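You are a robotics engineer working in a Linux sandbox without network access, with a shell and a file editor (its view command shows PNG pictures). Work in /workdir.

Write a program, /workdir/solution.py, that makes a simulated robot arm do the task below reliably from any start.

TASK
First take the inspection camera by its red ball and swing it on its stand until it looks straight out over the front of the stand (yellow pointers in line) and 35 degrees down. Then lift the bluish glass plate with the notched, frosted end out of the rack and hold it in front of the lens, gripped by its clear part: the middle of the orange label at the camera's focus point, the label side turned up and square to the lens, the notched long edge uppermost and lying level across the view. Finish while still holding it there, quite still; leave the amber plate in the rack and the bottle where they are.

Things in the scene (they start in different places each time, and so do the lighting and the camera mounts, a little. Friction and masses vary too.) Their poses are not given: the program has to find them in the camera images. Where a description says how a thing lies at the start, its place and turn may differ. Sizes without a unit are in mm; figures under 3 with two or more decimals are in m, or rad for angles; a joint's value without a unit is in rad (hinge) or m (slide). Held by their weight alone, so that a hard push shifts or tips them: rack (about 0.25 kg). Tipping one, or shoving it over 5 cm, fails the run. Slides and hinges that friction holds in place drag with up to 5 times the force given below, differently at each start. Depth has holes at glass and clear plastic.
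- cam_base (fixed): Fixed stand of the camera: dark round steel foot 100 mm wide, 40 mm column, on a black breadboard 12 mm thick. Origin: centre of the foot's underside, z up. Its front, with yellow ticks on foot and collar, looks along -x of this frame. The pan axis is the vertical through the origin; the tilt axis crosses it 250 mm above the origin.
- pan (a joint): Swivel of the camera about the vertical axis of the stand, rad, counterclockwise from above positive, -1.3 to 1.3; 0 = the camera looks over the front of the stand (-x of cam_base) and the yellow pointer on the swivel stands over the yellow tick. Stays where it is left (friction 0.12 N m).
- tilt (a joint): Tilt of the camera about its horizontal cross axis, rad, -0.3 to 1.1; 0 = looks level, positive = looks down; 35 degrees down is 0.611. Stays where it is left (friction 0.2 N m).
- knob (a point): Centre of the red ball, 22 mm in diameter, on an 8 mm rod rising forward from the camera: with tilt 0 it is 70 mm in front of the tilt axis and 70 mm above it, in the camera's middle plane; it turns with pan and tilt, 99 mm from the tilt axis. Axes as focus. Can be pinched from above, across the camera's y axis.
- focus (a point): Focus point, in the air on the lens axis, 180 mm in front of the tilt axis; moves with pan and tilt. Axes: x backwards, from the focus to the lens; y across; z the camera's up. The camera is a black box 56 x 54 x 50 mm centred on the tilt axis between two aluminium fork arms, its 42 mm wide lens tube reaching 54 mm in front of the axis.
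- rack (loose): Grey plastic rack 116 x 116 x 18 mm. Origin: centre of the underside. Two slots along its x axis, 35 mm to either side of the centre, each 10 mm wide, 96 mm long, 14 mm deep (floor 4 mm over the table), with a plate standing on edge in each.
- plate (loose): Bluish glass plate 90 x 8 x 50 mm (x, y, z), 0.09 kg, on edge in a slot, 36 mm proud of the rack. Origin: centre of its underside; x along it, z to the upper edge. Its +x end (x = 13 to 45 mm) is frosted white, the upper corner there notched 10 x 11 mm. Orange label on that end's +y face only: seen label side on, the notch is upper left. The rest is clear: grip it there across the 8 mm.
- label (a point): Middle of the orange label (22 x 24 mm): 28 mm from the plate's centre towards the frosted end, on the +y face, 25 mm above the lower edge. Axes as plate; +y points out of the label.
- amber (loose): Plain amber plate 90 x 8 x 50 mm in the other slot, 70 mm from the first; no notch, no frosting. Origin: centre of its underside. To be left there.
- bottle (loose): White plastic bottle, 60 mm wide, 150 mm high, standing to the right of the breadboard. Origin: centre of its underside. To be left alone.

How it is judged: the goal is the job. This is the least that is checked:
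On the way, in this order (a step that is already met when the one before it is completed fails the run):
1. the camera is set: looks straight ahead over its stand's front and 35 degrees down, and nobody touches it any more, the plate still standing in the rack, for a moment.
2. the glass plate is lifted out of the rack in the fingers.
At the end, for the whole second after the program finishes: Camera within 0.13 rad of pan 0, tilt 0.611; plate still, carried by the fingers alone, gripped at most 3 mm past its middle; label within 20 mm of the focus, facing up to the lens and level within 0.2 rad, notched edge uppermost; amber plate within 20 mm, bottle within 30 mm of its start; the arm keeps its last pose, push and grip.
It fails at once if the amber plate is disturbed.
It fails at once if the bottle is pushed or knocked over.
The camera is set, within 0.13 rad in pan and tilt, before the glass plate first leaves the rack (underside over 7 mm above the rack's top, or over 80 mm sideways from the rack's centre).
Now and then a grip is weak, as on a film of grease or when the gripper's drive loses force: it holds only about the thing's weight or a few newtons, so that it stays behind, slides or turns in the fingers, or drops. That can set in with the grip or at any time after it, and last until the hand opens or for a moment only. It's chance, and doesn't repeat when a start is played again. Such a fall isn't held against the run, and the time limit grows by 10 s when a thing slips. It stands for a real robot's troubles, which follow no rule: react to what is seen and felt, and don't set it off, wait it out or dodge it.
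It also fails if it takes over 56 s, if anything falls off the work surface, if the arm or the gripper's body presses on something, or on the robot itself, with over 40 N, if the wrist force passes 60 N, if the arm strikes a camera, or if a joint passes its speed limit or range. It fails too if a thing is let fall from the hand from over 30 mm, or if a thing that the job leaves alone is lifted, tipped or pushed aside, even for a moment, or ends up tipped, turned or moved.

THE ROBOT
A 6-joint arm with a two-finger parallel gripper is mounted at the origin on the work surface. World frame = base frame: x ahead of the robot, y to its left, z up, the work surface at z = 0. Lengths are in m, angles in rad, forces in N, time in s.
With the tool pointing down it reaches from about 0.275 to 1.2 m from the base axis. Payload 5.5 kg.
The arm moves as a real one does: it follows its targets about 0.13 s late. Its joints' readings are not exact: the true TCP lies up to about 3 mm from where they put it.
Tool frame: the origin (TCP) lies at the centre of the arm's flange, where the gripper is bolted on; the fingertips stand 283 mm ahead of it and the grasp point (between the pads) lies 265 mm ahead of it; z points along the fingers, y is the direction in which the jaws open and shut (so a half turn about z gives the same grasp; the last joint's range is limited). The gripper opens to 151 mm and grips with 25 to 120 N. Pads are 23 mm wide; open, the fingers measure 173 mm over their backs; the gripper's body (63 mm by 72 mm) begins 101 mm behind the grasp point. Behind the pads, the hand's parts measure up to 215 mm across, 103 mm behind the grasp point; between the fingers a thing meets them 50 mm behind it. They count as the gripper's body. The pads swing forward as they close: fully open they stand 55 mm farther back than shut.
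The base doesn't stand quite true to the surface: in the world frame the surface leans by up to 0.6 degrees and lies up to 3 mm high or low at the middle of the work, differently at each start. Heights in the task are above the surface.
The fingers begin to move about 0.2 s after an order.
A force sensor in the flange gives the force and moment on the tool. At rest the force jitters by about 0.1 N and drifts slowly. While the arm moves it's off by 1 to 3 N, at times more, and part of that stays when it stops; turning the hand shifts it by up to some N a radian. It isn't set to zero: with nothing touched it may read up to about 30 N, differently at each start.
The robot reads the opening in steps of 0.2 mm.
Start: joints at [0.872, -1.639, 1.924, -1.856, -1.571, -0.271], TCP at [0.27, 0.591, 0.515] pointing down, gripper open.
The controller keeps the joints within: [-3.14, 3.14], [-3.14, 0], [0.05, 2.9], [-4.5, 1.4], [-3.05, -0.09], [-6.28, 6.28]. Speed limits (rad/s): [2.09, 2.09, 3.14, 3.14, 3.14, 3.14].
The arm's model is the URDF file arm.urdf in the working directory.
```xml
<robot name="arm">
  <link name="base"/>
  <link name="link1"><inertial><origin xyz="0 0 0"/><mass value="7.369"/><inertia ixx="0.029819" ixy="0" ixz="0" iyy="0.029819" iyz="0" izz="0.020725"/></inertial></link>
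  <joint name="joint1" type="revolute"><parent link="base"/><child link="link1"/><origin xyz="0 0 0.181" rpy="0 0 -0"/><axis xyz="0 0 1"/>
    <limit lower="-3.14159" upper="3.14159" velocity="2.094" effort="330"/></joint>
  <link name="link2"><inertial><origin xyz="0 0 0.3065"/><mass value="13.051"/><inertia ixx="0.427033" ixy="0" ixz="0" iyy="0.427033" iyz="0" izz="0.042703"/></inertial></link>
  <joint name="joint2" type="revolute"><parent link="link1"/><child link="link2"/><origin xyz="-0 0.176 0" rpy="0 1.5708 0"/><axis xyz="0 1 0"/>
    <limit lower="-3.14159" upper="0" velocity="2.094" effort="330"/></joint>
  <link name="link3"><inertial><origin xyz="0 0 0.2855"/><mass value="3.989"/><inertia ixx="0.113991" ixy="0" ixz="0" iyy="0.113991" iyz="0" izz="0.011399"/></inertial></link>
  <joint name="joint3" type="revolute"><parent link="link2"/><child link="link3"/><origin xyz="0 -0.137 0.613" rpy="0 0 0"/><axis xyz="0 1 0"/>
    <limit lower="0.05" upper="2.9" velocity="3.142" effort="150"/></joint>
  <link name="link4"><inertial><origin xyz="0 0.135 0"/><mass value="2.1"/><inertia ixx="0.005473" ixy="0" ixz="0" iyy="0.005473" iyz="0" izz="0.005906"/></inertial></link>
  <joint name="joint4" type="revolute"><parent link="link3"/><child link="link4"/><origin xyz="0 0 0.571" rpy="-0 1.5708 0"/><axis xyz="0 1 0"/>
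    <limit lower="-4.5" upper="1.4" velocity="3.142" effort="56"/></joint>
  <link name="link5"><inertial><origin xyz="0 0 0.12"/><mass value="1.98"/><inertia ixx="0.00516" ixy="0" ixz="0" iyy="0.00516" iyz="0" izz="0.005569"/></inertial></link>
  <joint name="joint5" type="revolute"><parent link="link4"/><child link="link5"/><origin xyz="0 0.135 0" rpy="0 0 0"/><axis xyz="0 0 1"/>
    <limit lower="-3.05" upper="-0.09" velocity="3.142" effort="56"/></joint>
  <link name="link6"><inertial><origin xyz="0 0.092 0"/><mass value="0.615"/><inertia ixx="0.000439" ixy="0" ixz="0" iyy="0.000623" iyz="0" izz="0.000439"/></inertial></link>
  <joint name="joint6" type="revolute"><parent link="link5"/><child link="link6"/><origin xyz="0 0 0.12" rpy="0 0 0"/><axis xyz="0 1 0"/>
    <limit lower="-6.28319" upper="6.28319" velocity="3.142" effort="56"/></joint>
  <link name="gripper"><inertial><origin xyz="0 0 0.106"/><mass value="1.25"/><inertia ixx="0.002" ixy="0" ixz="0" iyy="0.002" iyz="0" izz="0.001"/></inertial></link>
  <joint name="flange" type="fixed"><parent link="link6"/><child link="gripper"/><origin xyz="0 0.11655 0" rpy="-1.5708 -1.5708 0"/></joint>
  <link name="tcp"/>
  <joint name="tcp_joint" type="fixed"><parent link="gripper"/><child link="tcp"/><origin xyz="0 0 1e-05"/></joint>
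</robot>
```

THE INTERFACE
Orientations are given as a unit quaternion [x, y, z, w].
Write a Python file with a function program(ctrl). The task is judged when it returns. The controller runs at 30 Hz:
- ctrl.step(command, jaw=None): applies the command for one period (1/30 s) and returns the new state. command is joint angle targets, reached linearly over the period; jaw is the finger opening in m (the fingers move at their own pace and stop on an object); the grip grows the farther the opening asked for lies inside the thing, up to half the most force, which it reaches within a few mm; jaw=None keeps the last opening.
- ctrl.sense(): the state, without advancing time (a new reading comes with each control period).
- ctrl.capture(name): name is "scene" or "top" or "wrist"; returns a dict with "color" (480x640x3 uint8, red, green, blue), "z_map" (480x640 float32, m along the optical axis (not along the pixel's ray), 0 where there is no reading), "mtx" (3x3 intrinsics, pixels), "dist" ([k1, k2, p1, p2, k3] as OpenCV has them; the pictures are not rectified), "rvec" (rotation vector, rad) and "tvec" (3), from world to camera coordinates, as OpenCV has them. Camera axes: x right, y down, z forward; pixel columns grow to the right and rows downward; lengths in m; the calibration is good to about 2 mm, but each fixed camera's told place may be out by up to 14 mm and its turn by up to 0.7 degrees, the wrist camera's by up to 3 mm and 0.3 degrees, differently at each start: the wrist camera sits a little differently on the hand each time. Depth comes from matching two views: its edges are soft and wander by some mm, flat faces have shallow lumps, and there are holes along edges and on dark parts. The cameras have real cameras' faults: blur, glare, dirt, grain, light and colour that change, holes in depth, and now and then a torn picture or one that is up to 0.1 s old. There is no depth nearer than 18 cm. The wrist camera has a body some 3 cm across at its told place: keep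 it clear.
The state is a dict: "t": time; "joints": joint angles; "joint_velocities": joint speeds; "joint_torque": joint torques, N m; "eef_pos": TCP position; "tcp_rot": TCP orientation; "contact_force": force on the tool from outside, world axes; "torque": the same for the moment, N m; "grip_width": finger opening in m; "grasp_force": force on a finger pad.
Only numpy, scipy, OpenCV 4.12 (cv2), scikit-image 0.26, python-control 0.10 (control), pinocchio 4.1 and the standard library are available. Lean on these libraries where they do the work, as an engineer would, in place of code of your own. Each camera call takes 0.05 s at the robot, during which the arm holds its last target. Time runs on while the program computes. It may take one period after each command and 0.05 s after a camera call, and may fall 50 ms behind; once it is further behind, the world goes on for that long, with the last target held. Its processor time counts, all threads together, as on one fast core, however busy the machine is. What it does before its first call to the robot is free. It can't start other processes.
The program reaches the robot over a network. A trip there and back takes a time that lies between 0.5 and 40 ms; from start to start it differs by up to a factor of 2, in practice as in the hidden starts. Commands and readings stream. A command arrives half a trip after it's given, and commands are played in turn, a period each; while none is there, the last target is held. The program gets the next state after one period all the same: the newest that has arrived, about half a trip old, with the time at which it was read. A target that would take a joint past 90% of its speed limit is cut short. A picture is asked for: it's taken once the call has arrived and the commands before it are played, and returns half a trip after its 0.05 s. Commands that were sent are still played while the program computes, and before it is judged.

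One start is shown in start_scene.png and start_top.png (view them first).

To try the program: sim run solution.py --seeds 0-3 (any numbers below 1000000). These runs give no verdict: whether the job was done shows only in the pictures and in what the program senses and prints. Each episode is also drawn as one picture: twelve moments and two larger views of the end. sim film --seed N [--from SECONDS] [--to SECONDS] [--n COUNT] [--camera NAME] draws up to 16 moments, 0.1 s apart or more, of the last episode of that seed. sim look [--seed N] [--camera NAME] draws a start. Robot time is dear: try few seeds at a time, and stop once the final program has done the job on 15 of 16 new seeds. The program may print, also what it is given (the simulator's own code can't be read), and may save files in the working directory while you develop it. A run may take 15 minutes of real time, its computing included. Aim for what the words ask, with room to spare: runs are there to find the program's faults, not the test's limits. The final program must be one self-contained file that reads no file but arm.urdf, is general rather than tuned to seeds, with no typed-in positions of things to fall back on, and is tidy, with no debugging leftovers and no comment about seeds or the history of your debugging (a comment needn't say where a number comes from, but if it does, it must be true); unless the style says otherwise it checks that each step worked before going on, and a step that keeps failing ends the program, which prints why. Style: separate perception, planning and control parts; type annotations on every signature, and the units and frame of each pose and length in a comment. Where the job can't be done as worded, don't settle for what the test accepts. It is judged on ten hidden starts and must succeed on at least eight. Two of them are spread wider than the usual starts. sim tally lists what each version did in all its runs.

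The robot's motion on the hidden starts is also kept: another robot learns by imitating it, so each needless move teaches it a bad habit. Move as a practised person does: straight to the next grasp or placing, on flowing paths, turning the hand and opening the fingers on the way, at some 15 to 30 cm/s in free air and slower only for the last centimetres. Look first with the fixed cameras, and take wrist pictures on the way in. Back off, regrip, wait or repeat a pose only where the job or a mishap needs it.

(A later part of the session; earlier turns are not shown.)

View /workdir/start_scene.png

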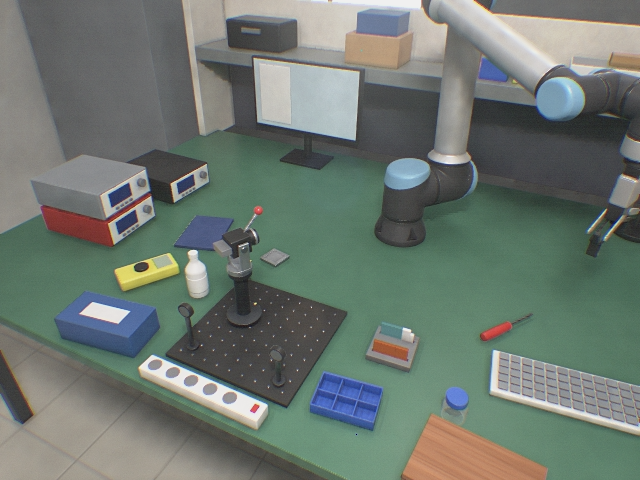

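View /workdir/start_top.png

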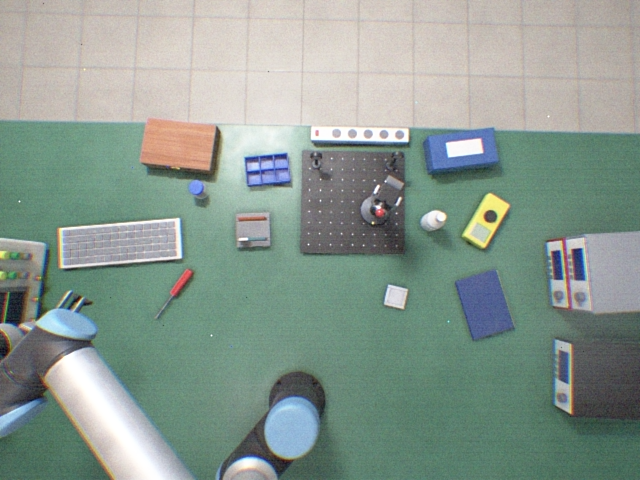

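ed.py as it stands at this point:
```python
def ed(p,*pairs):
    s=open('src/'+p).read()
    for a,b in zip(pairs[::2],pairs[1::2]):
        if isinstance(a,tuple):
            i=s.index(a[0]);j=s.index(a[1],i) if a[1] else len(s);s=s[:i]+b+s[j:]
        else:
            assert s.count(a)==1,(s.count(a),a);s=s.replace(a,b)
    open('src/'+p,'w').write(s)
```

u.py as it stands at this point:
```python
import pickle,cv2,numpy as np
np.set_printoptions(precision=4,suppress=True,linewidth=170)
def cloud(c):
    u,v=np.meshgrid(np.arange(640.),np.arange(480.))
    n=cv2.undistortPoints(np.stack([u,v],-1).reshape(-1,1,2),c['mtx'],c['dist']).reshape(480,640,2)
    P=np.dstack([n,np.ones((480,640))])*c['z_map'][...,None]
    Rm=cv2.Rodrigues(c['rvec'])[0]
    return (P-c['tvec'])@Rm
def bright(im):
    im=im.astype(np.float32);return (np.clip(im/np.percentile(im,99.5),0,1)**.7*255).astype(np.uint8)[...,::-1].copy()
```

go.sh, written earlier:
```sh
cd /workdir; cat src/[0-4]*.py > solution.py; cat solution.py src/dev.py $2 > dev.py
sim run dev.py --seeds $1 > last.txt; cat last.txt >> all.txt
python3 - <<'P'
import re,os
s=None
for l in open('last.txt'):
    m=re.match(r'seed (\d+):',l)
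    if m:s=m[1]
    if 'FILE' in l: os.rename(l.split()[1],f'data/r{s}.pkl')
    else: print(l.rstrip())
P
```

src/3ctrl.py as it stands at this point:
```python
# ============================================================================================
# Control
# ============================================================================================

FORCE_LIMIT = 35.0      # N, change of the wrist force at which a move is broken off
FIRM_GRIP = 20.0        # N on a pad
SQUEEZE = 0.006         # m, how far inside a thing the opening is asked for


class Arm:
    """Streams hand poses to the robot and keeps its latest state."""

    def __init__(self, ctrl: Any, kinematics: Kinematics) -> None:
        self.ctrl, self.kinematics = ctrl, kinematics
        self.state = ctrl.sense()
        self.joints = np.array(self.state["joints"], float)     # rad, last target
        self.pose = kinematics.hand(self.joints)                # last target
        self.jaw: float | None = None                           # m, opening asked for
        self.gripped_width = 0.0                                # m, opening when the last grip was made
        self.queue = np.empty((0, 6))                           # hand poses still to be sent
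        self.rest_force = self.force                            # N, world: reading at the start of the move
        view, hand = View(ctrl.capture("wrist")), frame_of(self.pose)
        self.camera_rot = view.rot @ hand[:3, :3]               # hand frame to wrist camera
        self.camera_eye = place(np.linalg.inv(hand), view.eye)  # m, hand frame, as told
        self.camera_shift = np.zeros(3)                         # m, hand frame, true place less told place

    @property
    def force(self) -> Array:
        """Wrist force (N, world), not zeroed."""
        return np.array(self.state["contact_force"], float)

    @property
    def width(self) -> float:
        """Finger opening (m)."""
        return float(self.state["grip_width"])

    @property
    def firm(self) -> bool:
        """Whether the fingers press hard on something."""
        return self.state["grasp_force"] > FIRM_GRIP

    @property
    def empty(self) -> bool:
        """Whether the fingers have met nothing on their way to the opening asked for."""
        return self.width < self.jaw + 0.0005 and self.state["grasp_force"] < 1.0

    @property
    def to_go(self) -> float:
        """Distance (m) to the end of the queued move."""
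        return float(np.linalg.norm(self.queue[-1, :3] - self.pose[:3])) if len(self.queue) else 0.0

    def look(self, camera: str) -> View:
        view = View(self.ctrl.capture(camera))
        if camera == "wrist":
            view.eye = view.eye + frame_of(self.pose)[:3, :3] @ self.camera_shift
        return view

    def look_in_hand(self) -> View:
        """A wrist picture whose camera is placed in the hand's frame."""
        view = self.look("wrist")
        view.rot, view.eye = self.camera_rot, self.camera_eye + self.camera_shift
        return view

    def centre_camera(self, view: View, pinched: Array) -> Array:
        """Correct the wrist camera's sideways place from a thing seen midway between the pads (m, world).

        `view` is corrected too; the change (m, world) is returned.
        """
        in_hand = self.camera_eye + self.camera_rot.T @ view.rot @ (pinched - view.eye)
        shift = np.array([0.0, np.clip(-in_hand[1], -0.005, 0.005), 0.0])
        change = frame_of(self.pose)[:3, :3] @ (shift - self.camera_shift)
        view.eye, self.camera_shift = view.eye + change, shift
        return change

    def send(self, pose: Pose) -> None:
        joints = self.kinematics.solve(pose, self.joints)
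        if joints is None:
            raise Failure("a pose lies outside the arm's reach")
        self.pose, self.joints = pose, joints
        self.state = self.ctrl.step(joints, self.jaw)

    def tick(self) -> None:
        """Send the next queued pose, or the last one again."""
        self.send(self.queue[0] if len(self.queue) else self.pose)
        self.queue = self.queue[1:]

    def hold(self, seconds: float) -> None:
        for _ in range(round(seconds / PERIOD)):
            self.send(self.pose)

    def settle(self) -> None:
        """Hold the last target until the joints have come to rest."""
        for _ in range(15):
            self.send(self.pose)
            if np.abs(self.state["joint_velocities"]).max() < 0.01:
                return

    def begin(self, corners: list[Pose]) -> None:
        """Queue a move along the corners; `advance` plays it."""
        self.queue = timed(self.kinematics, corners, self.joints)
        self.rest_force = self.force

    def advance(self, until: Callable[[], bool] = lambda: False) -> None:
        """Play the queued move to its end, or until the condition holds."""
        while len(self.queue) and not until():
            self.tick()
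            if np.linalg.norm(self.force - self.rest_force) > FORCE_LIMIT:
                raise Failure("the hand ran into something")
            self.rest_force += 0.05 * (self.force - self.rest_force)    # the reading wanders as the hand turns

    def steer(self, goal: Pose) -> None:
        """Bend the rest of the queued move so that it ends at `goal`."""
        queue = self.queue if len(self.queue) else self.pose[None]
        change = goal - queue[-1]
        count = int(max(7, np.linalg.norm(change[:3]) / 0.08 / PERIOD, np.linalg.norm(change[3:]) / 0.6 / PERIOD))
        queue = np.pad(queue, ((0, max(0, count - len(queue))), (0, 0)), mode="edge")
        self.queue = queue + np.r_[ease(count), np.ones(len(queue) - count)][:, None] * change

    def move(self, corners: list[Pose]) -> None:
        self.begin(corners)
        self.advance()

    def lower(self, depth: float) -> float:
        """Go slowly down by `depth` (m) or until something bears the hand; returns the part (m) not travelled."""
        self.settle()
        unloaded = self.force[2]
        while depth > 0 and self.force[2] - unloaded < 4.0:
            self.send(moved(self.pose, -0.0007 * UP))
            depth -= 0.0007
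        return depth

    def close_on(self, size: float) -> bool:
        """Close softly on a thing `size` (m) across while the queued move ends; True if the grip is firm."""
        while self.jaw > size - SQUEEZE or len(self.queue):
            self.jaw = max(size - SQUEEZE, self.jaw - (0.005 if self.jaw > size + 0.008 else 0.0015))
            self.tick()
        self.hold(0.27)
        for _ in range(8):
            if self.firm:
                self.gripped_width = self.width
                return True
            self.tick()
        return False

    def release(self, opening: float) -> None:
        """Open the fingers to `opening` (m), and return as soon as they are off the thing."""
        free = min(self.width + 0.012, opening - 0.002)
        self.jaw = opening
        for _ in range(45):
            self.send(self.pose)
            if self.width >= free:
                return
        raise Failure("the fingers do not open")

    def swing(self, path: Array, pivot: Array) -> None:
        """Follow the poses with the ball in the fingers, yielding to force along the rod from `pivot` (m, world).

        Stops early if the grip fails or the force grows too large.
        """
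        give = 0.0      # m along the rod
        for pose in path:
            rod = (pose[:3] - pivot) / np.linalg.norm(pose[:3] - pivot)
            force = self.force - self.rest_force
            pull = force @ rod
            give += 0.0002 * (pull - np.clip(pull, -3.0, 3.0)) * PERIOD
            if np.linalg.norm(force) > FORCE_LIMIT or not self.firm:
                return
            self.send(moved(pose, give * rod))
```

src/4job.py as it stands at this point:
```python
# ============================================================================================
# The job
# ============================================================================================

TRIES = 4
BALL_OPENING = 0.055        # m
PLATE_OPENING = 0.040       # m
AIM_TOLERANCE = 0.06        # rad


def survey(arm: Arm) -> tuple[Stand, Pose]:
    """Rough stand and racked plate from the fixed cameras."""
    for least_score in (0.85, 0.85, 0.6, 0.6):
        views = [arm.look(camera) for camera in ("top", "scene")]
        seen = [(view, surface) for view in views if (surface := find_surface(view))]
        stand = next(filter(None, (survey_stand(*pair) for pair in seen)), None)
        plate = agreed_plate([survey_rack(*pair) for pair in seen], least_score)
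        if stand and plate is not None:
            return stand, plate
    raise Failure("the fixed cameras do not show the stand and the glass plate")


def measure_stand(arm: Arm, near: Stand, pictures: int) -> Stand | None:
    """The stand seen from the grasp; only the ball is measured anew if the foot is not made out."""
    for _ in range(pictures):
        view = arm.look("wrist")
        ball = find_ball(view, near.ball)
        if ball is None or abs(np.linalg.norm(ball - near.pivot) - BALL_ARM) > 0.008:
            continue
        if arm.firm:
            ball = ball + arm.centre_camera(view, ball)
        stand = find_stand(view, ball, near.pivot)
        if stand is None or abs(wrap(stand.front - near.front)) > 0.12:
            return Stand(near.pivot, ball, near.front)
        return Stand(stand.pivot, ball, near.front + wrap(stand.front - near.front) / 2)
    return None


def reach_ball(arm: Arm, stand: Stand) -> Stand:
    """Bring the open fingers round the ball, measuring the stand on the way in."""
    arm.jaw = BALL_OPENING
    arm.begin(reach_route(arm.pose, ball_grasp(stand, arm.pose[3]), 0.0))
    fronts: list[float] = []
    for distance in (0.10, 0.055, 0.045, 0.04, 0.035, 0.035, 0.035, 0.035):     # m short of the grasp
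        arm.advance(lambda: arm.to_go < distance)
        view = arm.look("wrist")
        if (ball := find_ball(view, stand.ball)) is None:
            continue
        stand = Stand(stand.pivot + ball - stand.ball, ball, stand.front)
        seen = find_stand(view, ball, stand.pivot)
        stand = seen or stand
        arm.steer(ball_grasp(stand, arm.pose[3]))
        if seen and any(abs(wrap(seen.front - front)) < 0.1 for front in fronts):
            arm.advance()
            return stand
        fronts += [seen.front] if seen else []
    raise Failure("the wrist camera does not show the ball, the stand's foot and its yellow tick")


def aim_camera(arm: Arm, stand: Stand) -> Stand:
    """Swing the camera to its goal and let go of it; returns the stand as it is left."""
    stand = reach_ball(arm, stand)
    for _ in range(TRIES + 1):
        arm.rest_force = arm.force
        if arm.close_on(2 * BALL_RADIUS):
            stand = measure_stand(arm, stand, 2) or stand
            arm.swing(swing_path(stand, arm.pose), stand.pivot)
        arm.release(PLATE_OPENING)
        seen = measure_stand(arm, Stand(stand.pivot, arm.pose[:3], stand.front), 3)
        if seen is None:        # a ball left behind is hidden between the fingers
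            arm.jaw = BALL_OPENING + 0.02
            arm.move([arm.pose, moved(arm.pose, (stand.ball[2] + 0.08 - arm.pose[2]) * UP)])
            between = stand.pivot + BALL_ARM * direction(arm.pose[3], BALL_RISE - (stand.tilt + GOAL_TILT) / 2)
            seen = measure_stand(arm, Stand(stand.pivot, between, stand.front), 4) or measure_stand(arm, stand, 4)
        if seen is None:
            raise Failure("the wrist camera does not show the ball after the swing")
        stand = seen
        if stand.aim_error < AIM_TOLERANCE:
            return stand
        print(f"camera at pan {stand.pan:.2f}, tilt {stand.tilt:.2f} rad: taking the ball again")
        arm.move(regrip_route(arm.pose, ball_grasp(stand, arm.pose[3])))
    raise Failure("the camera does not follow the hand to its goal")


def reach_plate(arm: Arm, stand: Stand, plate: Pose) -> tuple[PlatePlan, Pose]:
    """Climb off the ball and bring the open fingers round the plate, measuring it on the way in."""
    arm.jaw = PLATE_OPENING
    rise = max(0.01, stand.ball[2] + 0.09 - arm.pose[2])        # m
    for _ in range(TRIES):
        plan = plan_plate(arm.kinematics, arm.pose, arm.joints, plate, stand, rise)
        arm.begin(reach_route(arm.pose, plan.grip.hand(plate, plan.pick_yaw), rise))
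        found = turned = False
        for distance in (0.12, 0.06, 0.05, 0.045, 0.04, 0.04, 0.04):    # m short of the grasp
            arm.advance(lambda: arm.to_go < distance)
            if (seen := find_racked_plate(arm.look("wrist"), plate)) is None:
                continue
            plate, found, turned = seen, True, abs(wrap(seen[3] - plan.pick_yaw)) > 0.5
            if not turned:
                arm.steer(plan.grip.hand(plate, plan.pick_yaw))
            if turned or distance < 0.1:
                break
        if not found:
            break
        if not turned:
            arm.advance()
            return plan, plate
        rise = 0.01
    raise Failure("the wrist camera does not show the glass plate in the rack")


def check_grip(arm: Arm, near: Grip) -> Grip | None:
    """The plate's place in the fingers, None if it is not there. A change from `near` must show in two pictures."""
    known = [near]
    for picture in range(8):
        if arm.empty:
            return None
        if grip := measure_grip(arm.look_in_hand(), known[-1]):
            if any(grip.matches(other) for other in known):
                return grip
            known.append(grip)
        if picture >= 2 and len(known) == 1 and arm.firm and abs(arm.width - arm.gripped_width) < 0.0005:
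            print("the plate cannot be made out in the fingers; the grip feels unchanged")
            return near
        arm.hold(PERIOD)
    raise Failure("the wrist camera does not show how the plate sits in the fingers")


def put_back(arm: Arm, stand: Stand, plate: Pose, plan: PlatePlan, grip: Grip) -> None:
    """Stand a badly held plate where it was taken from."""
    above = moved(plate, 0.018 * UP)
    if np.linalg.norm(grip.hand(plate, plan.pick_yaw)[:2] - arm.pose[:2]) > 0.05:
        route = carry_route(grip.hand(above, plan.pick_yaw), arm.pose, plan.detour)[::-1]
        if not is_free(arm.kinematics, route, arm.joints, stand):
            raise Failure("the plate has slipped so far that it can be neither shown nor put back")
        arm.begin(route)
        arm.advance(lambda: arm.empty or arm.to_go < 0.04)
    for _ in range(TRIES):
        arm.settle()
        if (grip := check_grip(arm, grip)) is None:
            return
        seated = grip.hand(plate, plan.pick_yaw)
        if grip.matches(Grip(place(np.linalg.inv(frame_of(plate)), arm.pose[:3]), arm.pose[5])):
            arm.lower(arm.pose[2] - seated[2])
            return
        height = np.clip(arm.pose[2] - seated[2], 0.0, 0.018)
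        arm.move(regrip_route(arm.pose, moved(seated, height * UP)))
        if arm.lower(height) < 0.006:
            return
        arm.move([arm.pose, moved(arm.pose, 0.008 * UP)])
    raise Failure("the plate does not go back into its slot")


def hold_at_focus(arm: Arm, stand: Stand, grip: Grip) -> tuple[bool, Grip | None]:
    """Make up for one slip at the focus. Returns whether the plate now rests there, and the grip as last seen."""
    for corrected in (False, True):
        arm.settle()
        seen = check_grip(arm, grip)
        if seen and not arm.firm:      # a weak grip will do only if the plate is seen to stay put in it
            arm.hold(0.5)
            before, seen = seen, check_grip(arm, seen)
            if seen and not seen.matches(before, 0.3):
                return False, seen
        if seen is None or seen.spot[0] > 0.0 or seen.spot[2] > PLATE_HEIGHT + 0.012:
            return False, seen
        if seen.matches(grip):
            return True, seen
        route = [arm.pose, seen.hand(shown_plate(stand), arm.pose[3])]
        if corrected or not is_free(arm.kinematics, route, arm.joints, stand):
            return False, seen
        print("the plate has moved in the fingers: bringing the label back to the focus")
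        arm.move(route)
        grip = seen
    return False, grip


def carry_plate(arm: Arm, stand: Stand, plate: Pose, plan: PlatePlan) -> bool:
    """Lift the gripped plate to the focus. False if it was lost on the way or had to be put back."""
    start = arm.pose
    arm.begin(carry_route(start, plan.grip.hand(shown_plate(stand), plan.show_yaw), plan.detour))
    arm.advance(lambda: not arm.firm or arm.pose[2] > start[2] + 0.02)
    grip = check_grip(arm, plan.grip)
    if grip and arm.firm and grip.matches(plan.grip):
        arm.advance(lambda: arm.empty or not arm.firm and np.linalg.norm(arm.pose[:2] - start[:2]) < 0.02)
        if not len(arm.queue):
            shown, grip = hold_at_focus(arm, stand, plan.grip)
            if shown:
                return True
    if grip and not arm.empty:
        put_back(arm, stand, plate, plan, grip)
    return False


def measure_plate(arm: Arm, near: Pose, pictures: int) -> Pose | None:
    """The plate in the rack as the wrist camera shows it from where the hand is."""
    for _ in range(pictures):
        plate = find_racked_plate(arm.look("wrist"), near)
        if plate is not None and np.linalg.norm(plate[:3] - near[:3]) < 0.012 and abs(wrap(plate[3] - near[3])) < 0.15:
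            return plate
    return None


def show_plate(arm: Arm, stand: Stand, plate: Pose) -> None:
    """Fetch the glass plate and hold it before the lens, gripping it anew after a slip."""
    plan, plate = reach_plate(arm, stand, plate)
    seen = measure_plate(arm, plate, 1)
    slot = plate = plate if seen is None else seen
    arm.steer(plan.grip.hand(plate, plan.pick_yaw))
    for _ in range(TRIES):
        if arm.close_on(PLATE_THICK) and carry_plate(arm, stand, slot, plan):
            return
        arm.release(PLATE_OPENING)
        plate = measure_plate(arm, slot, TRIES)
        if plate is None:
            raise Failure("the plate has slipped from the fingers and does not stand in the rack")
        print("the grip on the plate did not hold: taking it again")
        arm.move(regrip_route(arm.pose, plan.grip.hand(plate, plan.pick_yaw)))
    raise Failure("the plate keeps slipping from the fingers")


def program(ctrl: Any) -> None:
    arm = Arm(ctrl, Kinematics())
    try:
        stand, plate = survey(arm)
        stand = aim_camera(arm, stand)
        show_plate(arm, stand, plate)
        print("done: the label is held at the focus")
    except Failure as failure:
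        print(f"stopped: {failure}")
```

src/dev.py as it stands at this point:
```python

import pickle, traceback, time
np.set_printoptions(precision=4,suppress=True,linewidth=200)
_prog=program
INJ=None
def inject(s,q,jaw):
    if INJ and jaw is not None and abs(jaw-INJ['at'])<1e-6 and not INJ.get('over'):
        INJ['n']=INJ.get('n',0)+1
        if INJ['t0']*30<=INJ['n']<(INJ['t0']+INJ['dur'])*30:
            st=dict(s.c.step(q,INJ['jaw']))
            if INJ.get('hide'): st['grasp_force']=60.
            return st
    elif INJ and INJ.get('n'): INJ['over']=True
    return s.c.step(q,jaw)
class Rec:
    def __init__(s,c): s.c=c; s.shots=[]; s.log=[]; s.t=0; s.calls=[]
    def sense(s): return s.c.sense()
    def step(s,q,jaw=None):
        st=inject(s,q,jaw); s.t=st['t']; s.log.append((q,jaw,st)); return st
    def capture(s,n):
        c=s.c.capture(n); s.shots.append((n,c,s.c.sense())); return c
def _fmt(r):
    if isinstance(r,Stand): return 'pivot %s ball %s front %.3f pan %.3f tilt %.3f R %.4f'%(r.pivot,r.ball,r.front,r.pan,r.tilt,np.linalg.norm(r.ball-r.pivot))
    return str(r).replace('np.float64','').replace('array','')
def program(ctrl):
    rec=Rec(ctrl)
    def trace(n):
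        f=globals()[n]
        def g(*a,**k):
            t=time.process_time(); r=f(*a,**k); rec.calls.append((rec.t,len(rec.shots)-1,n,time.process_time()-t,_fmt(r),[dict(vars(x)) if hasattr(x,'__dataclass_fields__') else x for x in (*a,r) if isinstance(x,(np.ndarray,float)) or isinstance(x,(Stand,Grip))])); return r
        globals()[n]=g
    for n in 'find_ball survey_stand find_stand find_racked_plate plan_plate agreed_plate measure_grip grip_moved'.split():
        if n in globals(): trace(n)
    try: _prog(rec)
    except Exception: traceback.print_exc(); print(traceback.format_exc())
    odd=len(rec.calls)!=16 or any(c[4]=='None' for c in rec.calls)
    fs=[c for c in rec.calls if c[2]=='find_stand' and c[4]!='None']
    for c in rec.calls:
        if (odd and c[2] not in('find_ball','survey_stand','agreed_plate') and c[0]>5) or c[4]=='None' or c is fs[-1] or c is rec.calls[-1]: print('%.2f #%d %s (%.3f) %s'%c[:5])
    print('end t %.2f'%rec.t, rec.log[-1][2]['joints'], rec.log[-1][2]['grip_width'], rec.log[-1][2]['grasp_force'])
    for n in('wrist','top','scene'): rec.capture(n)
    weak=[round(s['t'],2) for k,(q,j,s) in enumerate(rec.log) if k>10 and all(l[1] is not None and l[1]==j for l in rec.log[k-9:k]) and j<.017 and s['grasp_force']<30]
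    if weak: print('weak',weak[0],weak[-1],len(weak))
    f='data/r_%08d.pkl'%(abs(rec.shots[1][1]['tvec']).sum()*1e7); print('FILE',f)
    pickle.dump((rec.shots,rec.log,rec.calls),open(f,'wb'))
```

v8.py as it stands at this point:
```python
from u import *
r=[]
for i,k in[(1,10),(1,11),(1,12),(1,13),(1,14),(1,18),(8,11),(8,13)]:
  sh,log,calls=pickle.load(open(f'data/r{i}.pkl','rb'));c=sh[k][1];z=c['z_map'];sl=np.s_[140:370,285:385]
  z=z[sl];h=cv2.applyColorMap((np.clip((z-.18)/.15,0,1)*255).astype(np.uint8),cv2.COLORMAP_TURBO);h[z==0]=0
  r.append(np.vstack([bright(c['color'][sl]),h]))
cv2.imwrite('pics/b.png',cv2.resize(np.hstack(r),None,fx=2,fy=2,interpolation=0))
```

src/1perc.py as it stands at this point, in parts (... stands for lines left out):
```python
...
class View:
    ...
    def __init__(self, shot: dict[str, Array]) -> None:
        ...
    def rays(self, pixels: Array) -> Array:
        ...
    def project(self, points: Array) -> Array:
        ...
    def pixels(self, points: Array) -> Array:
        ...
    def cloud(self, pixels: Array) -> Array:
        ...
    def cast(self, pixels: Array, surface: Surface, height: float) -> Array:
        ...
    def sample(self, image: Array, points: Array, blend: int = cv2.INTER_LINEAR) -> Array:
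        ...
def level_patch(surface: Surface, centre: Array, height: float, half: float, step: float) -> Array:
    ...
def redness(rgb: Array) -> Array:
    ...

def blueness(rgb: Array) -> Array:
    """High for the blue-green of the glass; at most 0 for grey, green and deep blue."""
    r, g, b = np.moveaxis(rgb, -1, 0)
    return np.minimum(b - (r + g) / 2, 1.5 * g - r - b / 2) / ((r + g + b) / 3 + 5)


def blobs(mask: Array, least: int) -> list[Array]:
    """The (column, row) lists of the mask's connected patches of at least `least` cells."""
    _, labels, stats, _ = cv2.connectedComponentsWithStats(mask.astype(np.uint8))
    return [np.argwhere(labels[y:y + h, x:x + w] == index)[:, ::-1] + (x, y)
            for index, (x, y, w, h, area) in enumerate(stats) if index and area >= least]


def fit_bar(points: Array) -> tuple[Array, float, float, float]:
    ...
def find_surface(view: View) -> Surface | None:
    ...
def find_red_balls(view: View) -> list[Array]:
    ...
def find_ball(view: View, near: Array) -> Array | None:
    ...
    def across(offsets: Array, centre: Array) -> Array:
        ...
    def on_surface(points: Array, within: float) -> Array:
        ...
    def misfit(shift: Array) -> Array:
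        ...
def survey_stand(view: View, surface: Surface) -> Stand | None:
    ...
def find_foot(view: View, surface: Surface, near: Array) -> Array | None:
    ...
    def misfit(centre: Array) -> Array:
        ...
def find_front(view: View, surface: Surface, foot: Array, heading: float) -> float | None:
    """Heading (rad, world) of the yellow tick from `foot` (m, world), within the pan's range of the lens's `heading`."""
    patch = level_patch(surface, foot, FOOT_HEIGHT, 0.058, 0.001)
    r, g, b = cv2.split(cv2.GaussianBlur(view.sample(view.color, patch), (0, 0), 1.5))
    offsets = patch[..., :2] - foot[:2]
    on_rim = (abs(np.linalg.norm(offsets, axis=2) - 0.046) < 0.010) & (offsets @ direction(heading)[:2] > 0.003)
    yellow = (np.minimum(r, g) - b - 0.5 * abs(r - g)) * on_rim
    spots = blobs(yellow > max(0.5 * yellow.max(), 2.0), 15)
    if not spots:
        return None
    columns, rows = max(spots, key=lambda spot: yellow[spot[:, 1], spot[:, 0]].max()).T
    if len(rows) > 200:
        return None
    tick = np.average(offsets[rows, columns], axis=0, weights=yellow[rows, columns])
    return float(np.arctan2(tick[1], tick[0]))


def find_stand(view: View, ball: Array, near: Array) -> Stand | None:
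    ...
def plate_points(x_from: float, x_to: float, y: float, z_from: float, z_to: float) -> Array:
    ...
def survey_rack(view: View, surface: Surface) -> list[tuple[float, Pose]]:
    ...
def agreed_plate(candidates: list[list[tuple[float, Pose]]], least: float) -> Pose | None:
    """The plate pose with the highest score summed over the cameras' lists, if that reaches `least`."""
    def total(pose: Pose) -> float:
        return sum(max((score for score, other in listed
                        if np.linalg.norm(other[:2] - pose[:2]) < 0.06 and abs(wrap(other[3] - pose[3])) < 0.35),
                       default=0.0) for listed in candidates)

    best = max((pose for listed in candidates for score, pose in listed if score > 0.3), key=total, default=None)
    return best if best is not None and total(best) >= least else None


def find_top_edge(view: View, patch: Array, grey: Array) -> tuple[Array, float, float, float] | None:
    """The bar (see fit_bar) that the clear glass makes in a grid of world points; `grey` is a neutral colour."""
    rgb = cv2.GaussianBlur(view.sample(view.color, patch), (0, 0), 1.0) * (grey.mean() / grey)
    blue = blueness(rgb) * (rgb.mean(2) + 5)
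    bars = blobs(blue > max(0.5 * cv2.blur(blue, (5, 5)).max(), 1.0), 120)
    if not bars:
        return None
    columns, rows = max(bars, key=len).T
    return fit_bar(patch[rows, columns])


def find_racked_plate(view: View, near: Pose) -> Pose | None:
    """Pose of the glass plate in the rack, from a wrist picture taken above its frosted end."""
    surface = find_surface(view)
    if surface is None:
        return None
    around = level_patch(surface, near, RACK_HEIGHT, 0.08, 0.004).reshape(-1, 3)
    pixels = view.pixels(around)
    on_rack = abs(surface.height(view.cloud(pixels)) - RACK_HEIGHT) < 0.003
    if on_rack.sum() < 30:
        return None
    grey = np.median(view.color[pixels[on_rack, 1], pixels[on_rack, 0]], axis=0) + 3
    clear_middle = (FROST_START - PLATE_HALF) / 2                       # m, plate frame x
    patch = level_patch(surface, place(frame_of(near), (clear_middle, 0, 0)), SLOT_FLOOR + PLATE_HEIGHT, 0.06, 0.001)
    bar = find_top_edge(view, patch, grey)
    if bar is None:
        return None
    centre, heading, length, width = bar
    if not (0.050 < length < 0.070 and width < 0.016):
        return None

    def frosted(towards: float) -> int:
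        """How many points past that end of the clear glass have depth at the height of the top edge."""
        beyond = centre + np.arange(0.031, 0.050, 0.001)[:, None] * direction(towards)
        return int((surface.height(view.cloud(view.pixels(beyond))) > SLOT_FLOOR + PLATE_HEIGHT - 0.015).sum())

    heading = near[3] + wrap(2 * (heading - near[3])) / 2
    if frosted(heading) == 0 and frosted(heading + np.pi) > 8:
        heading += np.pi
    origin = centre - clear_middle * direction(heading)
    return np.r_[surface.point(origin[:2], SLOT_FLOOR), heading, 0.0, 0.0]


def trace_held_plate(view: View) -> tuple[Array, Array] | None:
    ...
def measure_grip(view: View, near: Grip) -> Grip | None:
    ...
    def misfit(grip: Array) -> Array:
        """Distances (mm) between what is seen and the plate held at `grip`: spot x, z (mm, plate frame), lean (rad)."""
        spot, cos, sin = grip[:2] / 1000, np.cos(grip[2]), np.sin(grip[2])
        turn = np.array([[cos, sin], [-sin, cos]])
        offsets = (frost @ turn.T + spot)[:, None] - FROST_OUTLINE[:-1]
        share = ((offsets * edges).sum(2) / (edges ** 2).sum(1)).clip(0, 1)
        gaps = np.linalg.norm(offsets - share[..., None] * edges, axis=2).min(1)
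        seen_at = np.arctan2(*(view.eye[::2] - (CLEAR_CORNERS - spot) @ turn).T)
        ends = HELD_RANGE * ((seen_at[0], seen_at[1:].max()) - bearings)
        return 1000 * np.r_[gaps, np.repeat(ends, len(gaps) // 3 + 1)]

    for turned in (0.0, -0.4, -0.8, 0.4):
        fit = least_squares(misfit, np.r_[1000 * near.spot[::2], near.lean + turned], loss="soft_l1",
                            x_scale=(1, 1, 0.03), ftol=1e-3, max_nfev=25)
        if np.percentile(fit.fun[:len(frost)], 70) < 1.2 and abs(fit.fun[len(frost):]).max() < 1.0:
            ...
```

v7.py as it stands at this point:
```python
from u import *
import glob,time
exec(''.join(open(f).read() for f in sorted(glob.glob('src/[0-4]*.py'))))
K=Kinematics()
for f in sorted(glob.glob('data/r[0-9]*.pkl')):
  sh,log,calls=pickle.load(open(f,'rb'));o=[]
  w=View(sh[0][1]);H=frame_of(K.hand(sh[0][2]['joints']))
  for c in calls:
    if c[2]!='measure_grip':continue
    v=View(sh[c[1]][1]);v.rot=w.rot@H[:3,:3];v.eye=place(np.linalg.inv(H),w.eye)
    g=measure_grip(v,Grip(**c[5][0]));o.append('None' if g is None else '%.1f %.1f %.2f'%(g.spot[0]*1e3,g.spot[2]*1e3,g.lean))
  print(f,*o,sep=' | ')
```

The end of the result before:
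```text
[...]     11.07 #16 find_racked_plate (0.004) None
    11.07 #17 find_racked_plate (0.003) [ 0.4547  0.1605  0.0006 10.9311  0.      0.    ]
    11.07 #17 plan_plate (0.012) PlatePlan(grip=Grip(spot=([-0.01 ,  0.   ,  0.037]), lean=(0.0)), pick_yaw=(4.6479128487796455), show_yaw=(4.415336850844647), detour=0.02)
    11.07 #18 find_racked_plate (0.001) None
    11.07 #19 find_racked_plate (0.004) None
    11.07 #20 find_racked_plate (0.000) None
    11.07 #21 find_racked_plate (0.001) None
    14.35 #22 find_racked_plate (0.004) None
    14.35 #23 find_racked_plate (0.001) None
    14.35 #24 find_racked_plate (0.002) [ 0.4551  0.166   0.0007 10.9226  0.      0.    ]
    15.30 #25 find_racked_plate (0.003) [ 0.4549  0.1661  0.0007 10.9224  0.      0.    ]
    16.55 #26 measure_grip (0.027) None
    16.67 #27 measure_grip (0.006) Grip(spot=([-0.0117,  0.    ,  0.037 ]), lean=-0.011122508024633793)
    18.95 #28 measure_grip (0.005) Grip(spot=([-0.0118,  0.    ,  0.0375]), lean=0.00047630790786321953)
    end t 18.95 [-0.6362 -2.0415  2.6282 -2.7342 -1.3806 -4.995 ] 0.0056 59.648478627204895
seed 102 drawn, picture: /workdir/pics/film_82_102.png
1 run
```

```bash
cd /workdir; python3 - <<'E'
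from ed import ed
ed('3ctrl.py','''"""Distance (m) to the end of the queued move."""
        return float(np.linalg.norm(self.queue[-1, :3] - self.pose[:3])) if len(self.queue) else 0.0''','''"""Length (m) of what is left of the queued move."""
        return float(np.linalg.norm(np.diff(self.queue, axis=0, prepend=self.pose[None])[:, :3], axis=1).sum())''')
ed('4job.py','(0.85, 0.85, 0.6, 0.6)','(0.75, 0.75, 0.6, 0.6)')
ed('dev.py',"pickle.dump((rec.shots,","pickle.dump((rec.shots[:-3][:21]+rec.shots[-3:],")
E
bash go.sh 102; cat > v8.py <<'E'
from u import *
import sys
r=[];sh,log,calls=pickle.load(open(f'data/r{sys.argv[1]}.pkl','rb'))
for k in [c[1] for c in calls if c[2] in('find_stand','find_racked_plate','measure_grip')][:12]:
  r.append(bright(sh[k][1]['color'][100:340,230:430]))
while len(r)%4:r.append(r[0]*0)
cv2.imwrite('pics/b.png',cv2.resize(np.vstack([np.hstack(r[k:k+4]) for k in range(0,len(r),4)]),None,fx=2,fy=2,interpolation=0))
E
python3 v8.py 102
```

View /workdir/pics/b.png

```text
seed 102: ran (17.36 s, 0.17 s of it while the program computed)
  peaks (forces smoothed over 0.04 s; joint_speed as a share of its limit): {'wrist_N': 11.59, 'joint_speed': 0.4}
  printed:
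    done: the label is held at the focus
    0.00 #2 agreed_plate (0.000) None
    6.04 #7 find_stand (0.008) pivot [ 0.6906 -0.1828  0.2574] ball [ 0.6159 -0.1856  0.3223] front 2.837 pan 0.342 tilt 0.071 R 0.0990
    7.83 #8 find_stand (0.008) pivot [ 0.6906 -0.1832  0.2577] ball [ 0.5961 -0.155   0.2753] front 2.841 pan 0.011 tilt 0.609 R 0.1002
    7.83 #8 plan_plate (0.012) PlatePlan(grip=Grip(spot=([-0.01 ,  0.   ,  0.037]), lean=(0.0)), pick_yaw=(4.66012956632372), show_yaw=(4.422697572441227), detour=0.02)
    10.14 #9 find_racked_plate (0.005) None
    10.53 #10 find_racked_plate (0.005) [0.456  0.1627 0.0005 4.684  0.     0.    ]
    11.47 #11 find_racked_plate (0.003) [0.4552 0.1642 0.0007 4.6474 0.     0.    ]
    12.72 #12 measure_grip (0.017) None
    12.84 #13 measure_grip (0.007) Grip(spot=([-0.0099,  0.    ,  0.0372]), lean=-0.005483254290744259)
    15.12 #14 measure_grip (0.006) Grip(spot=([-0.0101,  0.    ,  0.0373]), lean=0.003997783513261844)
    15.71 #15 measure_grip (0.007) Grip(spot=([-0.0097,  0.    ,  0.0372]), lean=0.0027286069890081113)
    end t 15.71 [-0.6462 -2.044   2.6325 -2.7376 -1.37   -5.0089] 0.007392 17.79821276664734
    weak 14.96 15.71 21
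seed 102 drawn, picture: /workdir/pics/film_83_102.png
1 run
```

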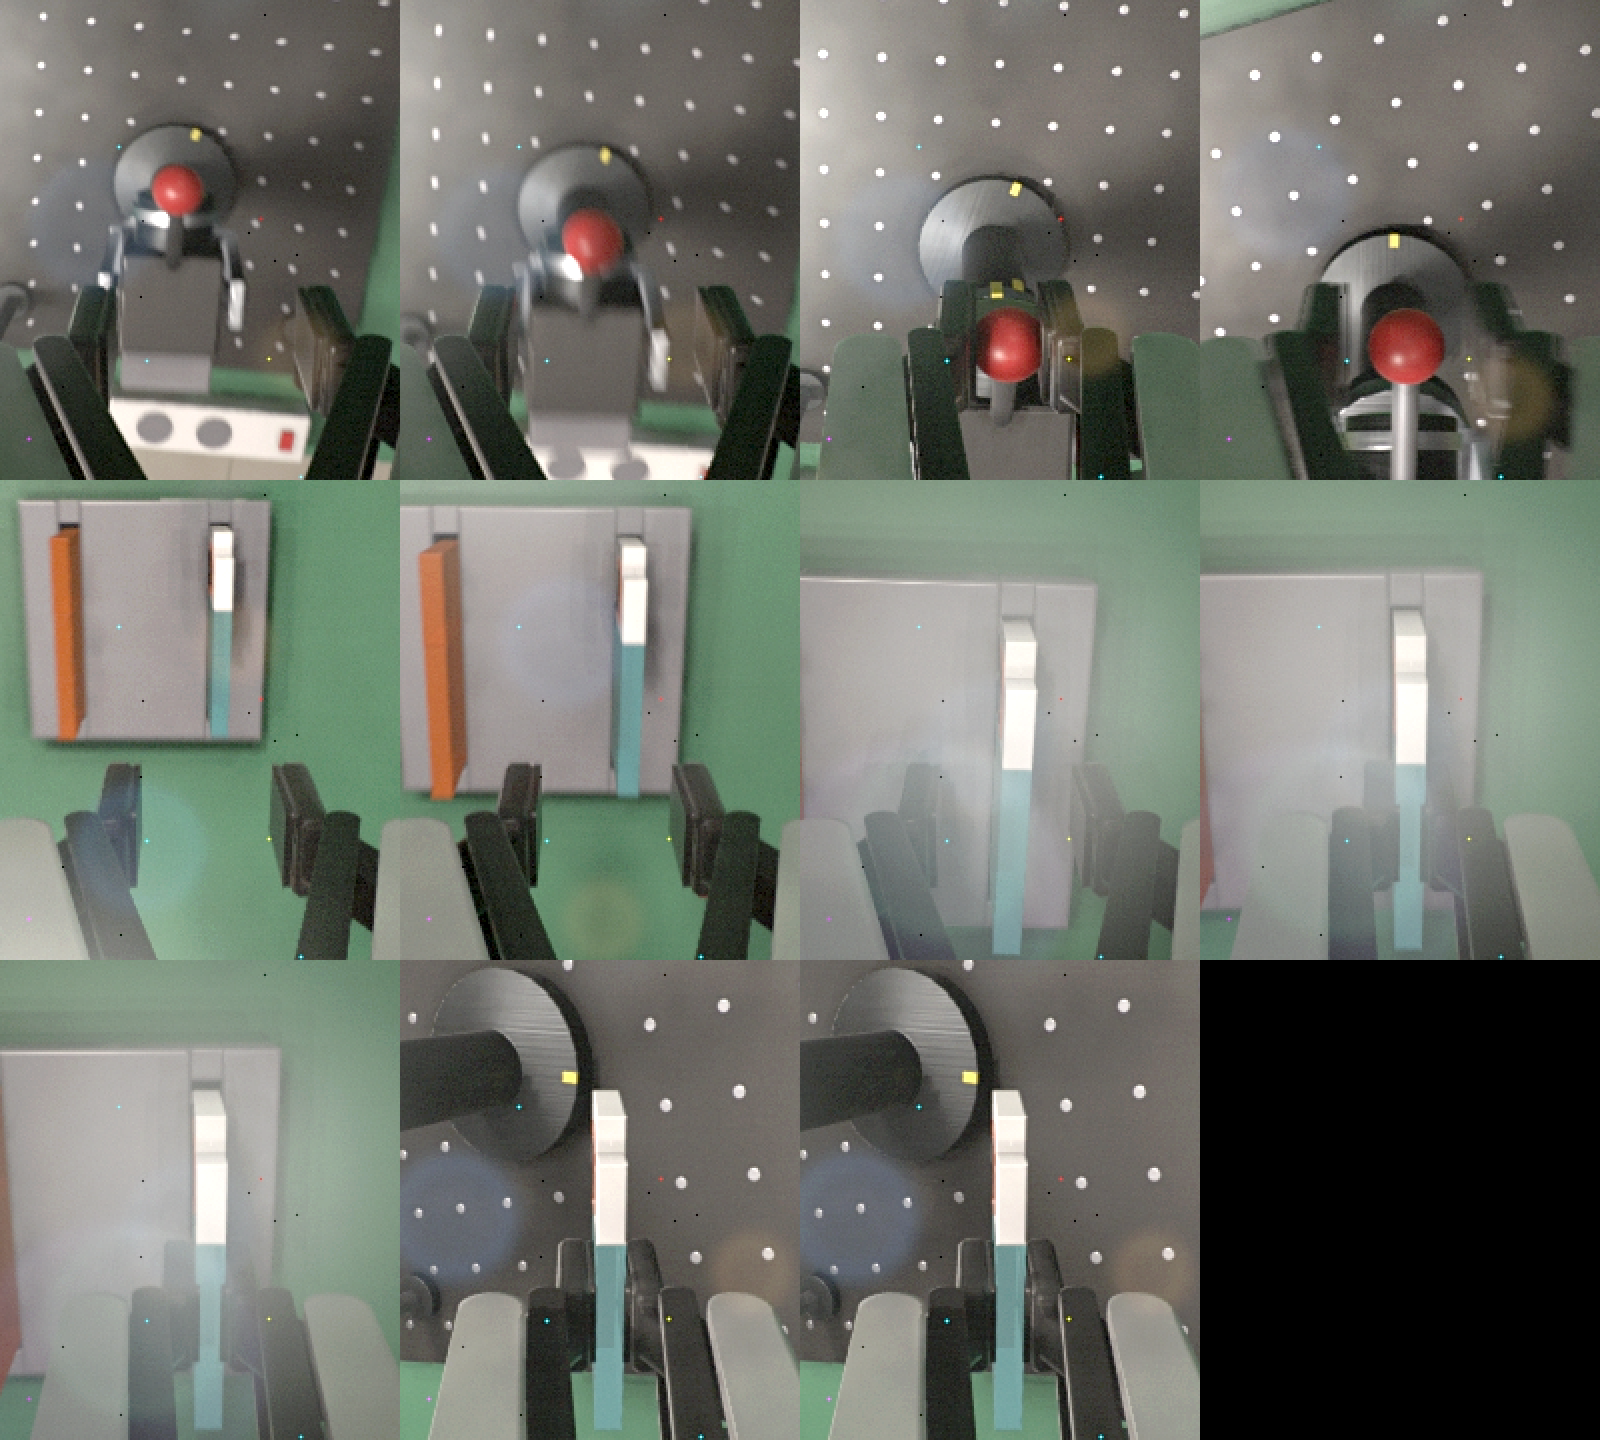

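```bash
cd /workdir; python3 - <<'E'
from ed import ed
ed('1perc.py','def blobs(','''def narrow_parts(image: Array, size: int) -> Array:
    """The image less whatever is broader than `size` cells, such as haze and lens flares."""
    return cv2.morphologyEx(image.clip(0).astype(np.float32), cv2.MORPH_TOPHAT, np.ones((size, size), np.uint8))


def blobs(''',
'yellow = (np.minimum(r, g) - b - 0.5 * abs(r - g)) * on_rim','yellow = narrow_parts(np.minimum(r, g) - b - 0.5 * abs(r - g), 15) * on_rim',
('        return sum(max((score','    best = max(('),'''        return sum(max([0.0] + [score for score, other in listed if np.linalg.norm(other[:2] - pose[:2]) < 0.06
                                and abs(wrap(other[3] - pose[3])) < 0.35]) for listed in candidates)

''',
('def find_top_edge','def find_racked'),'''def find_top_edge(view: View, patch: Array, grey: Array) -> tuple[Array, float] | None:
    """Centre (m, world) and heading (rad) of the clear glass in a 1 mm grid of world points; `grey` is neutral."""
    rgb = cv2.GaussianBlur(view.sample(view.color, patch), (0, 0), 1.0) * (grey.mean() / grey)
    blue = narrow_parts(blueness(rgb) * (rgb.mean(2) + 5), 17)
    peak = cv2.blur(blue, (5, 5)).max()
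    for share in (0.45, 0.3, 0.6):
        for cells in blobs(blue > max(share * peak, 0.7), 120):
            centre, heading, length, width = fit_bar(patch[cells[:, 1], cells[:, 0]])
            if 0.052 < length < 0.068 and width < 0.015:
                return centre, heading
    return None


''',
'''    centre, heading, length, width = bar
    if not (0.050 < length < 0.070 and width < 0.016):
        return None
''','''    centre, heading = bar
''')
E
rm -f data/r_*; cat > rp.py <<'E'
from u import *
import glob,time
exec(''.join(open(f).read() for f in sorted(glob.glob('src/[0-4]*.py'))).replace("        if np.percentile(fit.fun","        G.append((np.percentile(fit.fun[:len(frost)], 70),abs(fit.fun[len(frost):]).max()))\n        if np.percentile(fit.fun"))
K=Kinematics()
for f in sorted(glob.glob('data/r[0-9]*.pkl')):
  sh,log,calls=pickle.load(open(f,'rb'));o=[];w=View(sh[0][1]);H=frame_of(K.hand(sh[0][2]['joints']))
  for c in calls:
    if c[1]>=len(sh)-3: continue
    v=View(sh[c[1]][1])
    if c[2]=='find_stand' and c[4]!='None':
      S=c[5][-1];n=find_stand(v,S['ball'],S['pivot']);o.append('NONE' if n is None else '%.2f'%wrap(n.front-S['front']))
    if c[2]=='find_racked_plate':
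      n=find_racked_plate(v,c[5][0]);o.append('NONE' if n is None else '[%.1f %.1f %.3f]'%(n[0]*1e3,n[1]*1e3,n[3]))
    if c[2]=='measure_grip':
      G=[];v.rot=w.rot@H[:3,:3];v.eye=place(np.linalg.inv(H),w.eye);measure_grip(v,Grip(**c[5][0]));o.append('%.1f/%.1f'%G[0] if G else 'NOTRACE')
  print(f[5:-4],*o)
  if '102' in f:
    for k in(1,2,3,4):
      v=View(sh[k][1]);print([(round(s,2),p[[0,1,3]]) for s,p in sorted(survey_rack(v,find_surface(v)),key=lambda a:-a[0])[:2]])
    cv2.imwrite('pics/b.png',cv2.resize(np.hstack([View(sh[k][1]).color[y-40:y+40,x-40:x+40,::-1] for k in(1,2,3,4) for x,y in [View(sh[k][1]).pixels(np.array([.49,.16,.02]))]]),None,fx=5,fy=5,interpolation=0))
E
python3 rp.py
```

View /workdir/pics/b.png

```text
r0 0.00 -0.00 -0.00 0.00 [564.5 122.7 2.662] [563.7 122.9 2.669] [563.0 123.3 2.667] 0.2/0.1 0.4/0.1 0.3/0.1
r1 -0.00 -0.00 -0.00 0.01 [465.8 213.6 1.142] [465.8 209.6 1.136] [465.9 209.5 1.139] 0.3/0.1 0.5/0.2 0.3/0.1 0.3/0.1 [465.7 209.1 1.141] 0.3/0.1 0.3/0.1
r10 0.00 0.00 0.00 0.00 [520.4 177.9 2.852] [519.5 177.9 2.853] [518.7 178.1 2.853] 0.3/0.1 0.3/0.0
r102 -0.00 -0.00 -0.01 0.00 [456.4 170.1 4.643] [456.9 162.7 4.681] [456.1 163.2 4.654] 3.3/2.3 0.4/0.1 0.2/0.0 0.3/0.0
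[(0.87, array([0.4662, 0.1787, 4.6602])), (0.18, array([ 1.2846, -1.2   ,  1.587 ]))]
[(0.14, array([ 0.6566, -0.169 ,  1.6691])), (0.13, array([-0.3926,  0.6999,  2.9217]))]
[(0.89, array([0.4662, 0.1786, 4.6601])), (0.08, array([1.265 , 1.0339, 4.639 ]))]
[(0.27, array([ 0.6553, -0.1552,  1.6571])), (-0.05, array([-0.037 , -1.2567,  1.6101]))]
r107 0.00 0.00 0.01 -0.00 [416.5 153.0 0.242] [416.2 153.3 0.247] [416.6 153.2 0.247] 0.3/0.0 0.3/0.1
r11 -0.00 -0.00 0.01 0.00 [439.6 167.8 0.755] [438.9 167.5 0.745] [439.1 168.4 0.749] 0.2/0.1 0.3/0.1
r110 -0.00 0.00 0.00 0.01 [467.3 74.7 2.339] [467.1 75.4 2.334] [466.9 75.8 2.331] 0.3/0.0 0.2/0.0
r112 0.00 -0.00 0.00 0.00 [525.7 206.8 1.385] [525.8 207.0 1.380] [525.6 206.9 1.380] 0.3/0.1 0.2/0.0
r118 -0.00 0.00 -0.00 -0.00 [535.8 319.0 4.027] [534.7 318.4 4.023] [534.2 317.4 4.026] 0.3/0.1 0.3/0.0
r12 -0.00 0.00 0.00 -0.00 [662.7 218.1 2.230] [662.2 218.3 2.232] [661.2 219.1 2.235] 0.5/0.2 0.3/0.1 0.3/0.1 0.3/0.1 [660.7 218.9 2.233] [660.5 218.9 2.232] 0.3/0.1 0.3/0.1
r120 -0.00 0.00 0.00 0.01 [578.9 249.5 0.891] [578.4 249.5 0.889] [578.2 249.5 0.886] 0.4/0.1 0.4/0.1
r127 -0.00 -0.00 -0.00 -0.00 [527.4 136.7 0.874] [527.7 136.4 0.873] [527.7 136.3 0.873] 0.3/0.0 0.4/0.1
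r13 0.00 -0.00 0.00 -0.00 [446.1 191.0 3.024] [445.7 190.5 3.030] [445.2 190.5 3.027] 0.4/0.1 0.3/0.1
r2 0.00 -0.00 0.00 0.00 [415.1 178.6 1.058] [413.7 179.4 1.053] [414.7 179.5 1.058] 0.4/0.1 0.3/0.2 0.3/0.1
r3 -0.00 -0.00 -0.00 0.00 [534.1 129.4 6.144] [534.0 129.1 6.147] [533.8 128.7 6.147] 0.3/0.0 0.3/0.1 0.3/0.1 0.3/0.1
r4 0.00 -0.00 0.00 0.00 [625.9 248.3 1.493] [625.7 248.5 1.493] [625.5 248.6 1.493] 0.3/0.0 0.3/0.1 0.3/0.0 0.3/0.1
r5 0.00 0.00 0.00 0.00 0.00 -0.00 [586.3 171.3 3.114] [585.5 171.2 3.114] [584.6 171.0 3.110] 0.3/0.0 0.3/0.0
r6 -0.00 0.00 -0.00 -0.01 -0.00 -0.00 [594.3 185.1 -3.125] [594.9 185.3 -3.132] [592.8 185.2 -3.122] 0.3/0.1 0.3/0.2
r7 0.00 0.00 -0.00 0.00 [521.4 322.4 6.069] [521.4 322.2 6.068] [522.0 321.8 6.069] 0.3/0.1 0.3/0.1
r8 0.00 -0.00 0.00 -0.00 [630.9 245.8 5.944] [630.9 245.8 5.946] [631.2 245.6 5.944] 0.3/0.1 0.3/0.1 0.3/0.0 0.3/0.1 [630.8 245.4 5.939] 0.3/0.1 0.3/0.1
r9 -0.00 0.00 0.00 0.01 [491.1 295.5 5.875] [490.3 295.4 5.874] [489.3 295.5 5.880] 0.2/0.1 0.4/0.1 0.3/0.1 0.4/0.1
```

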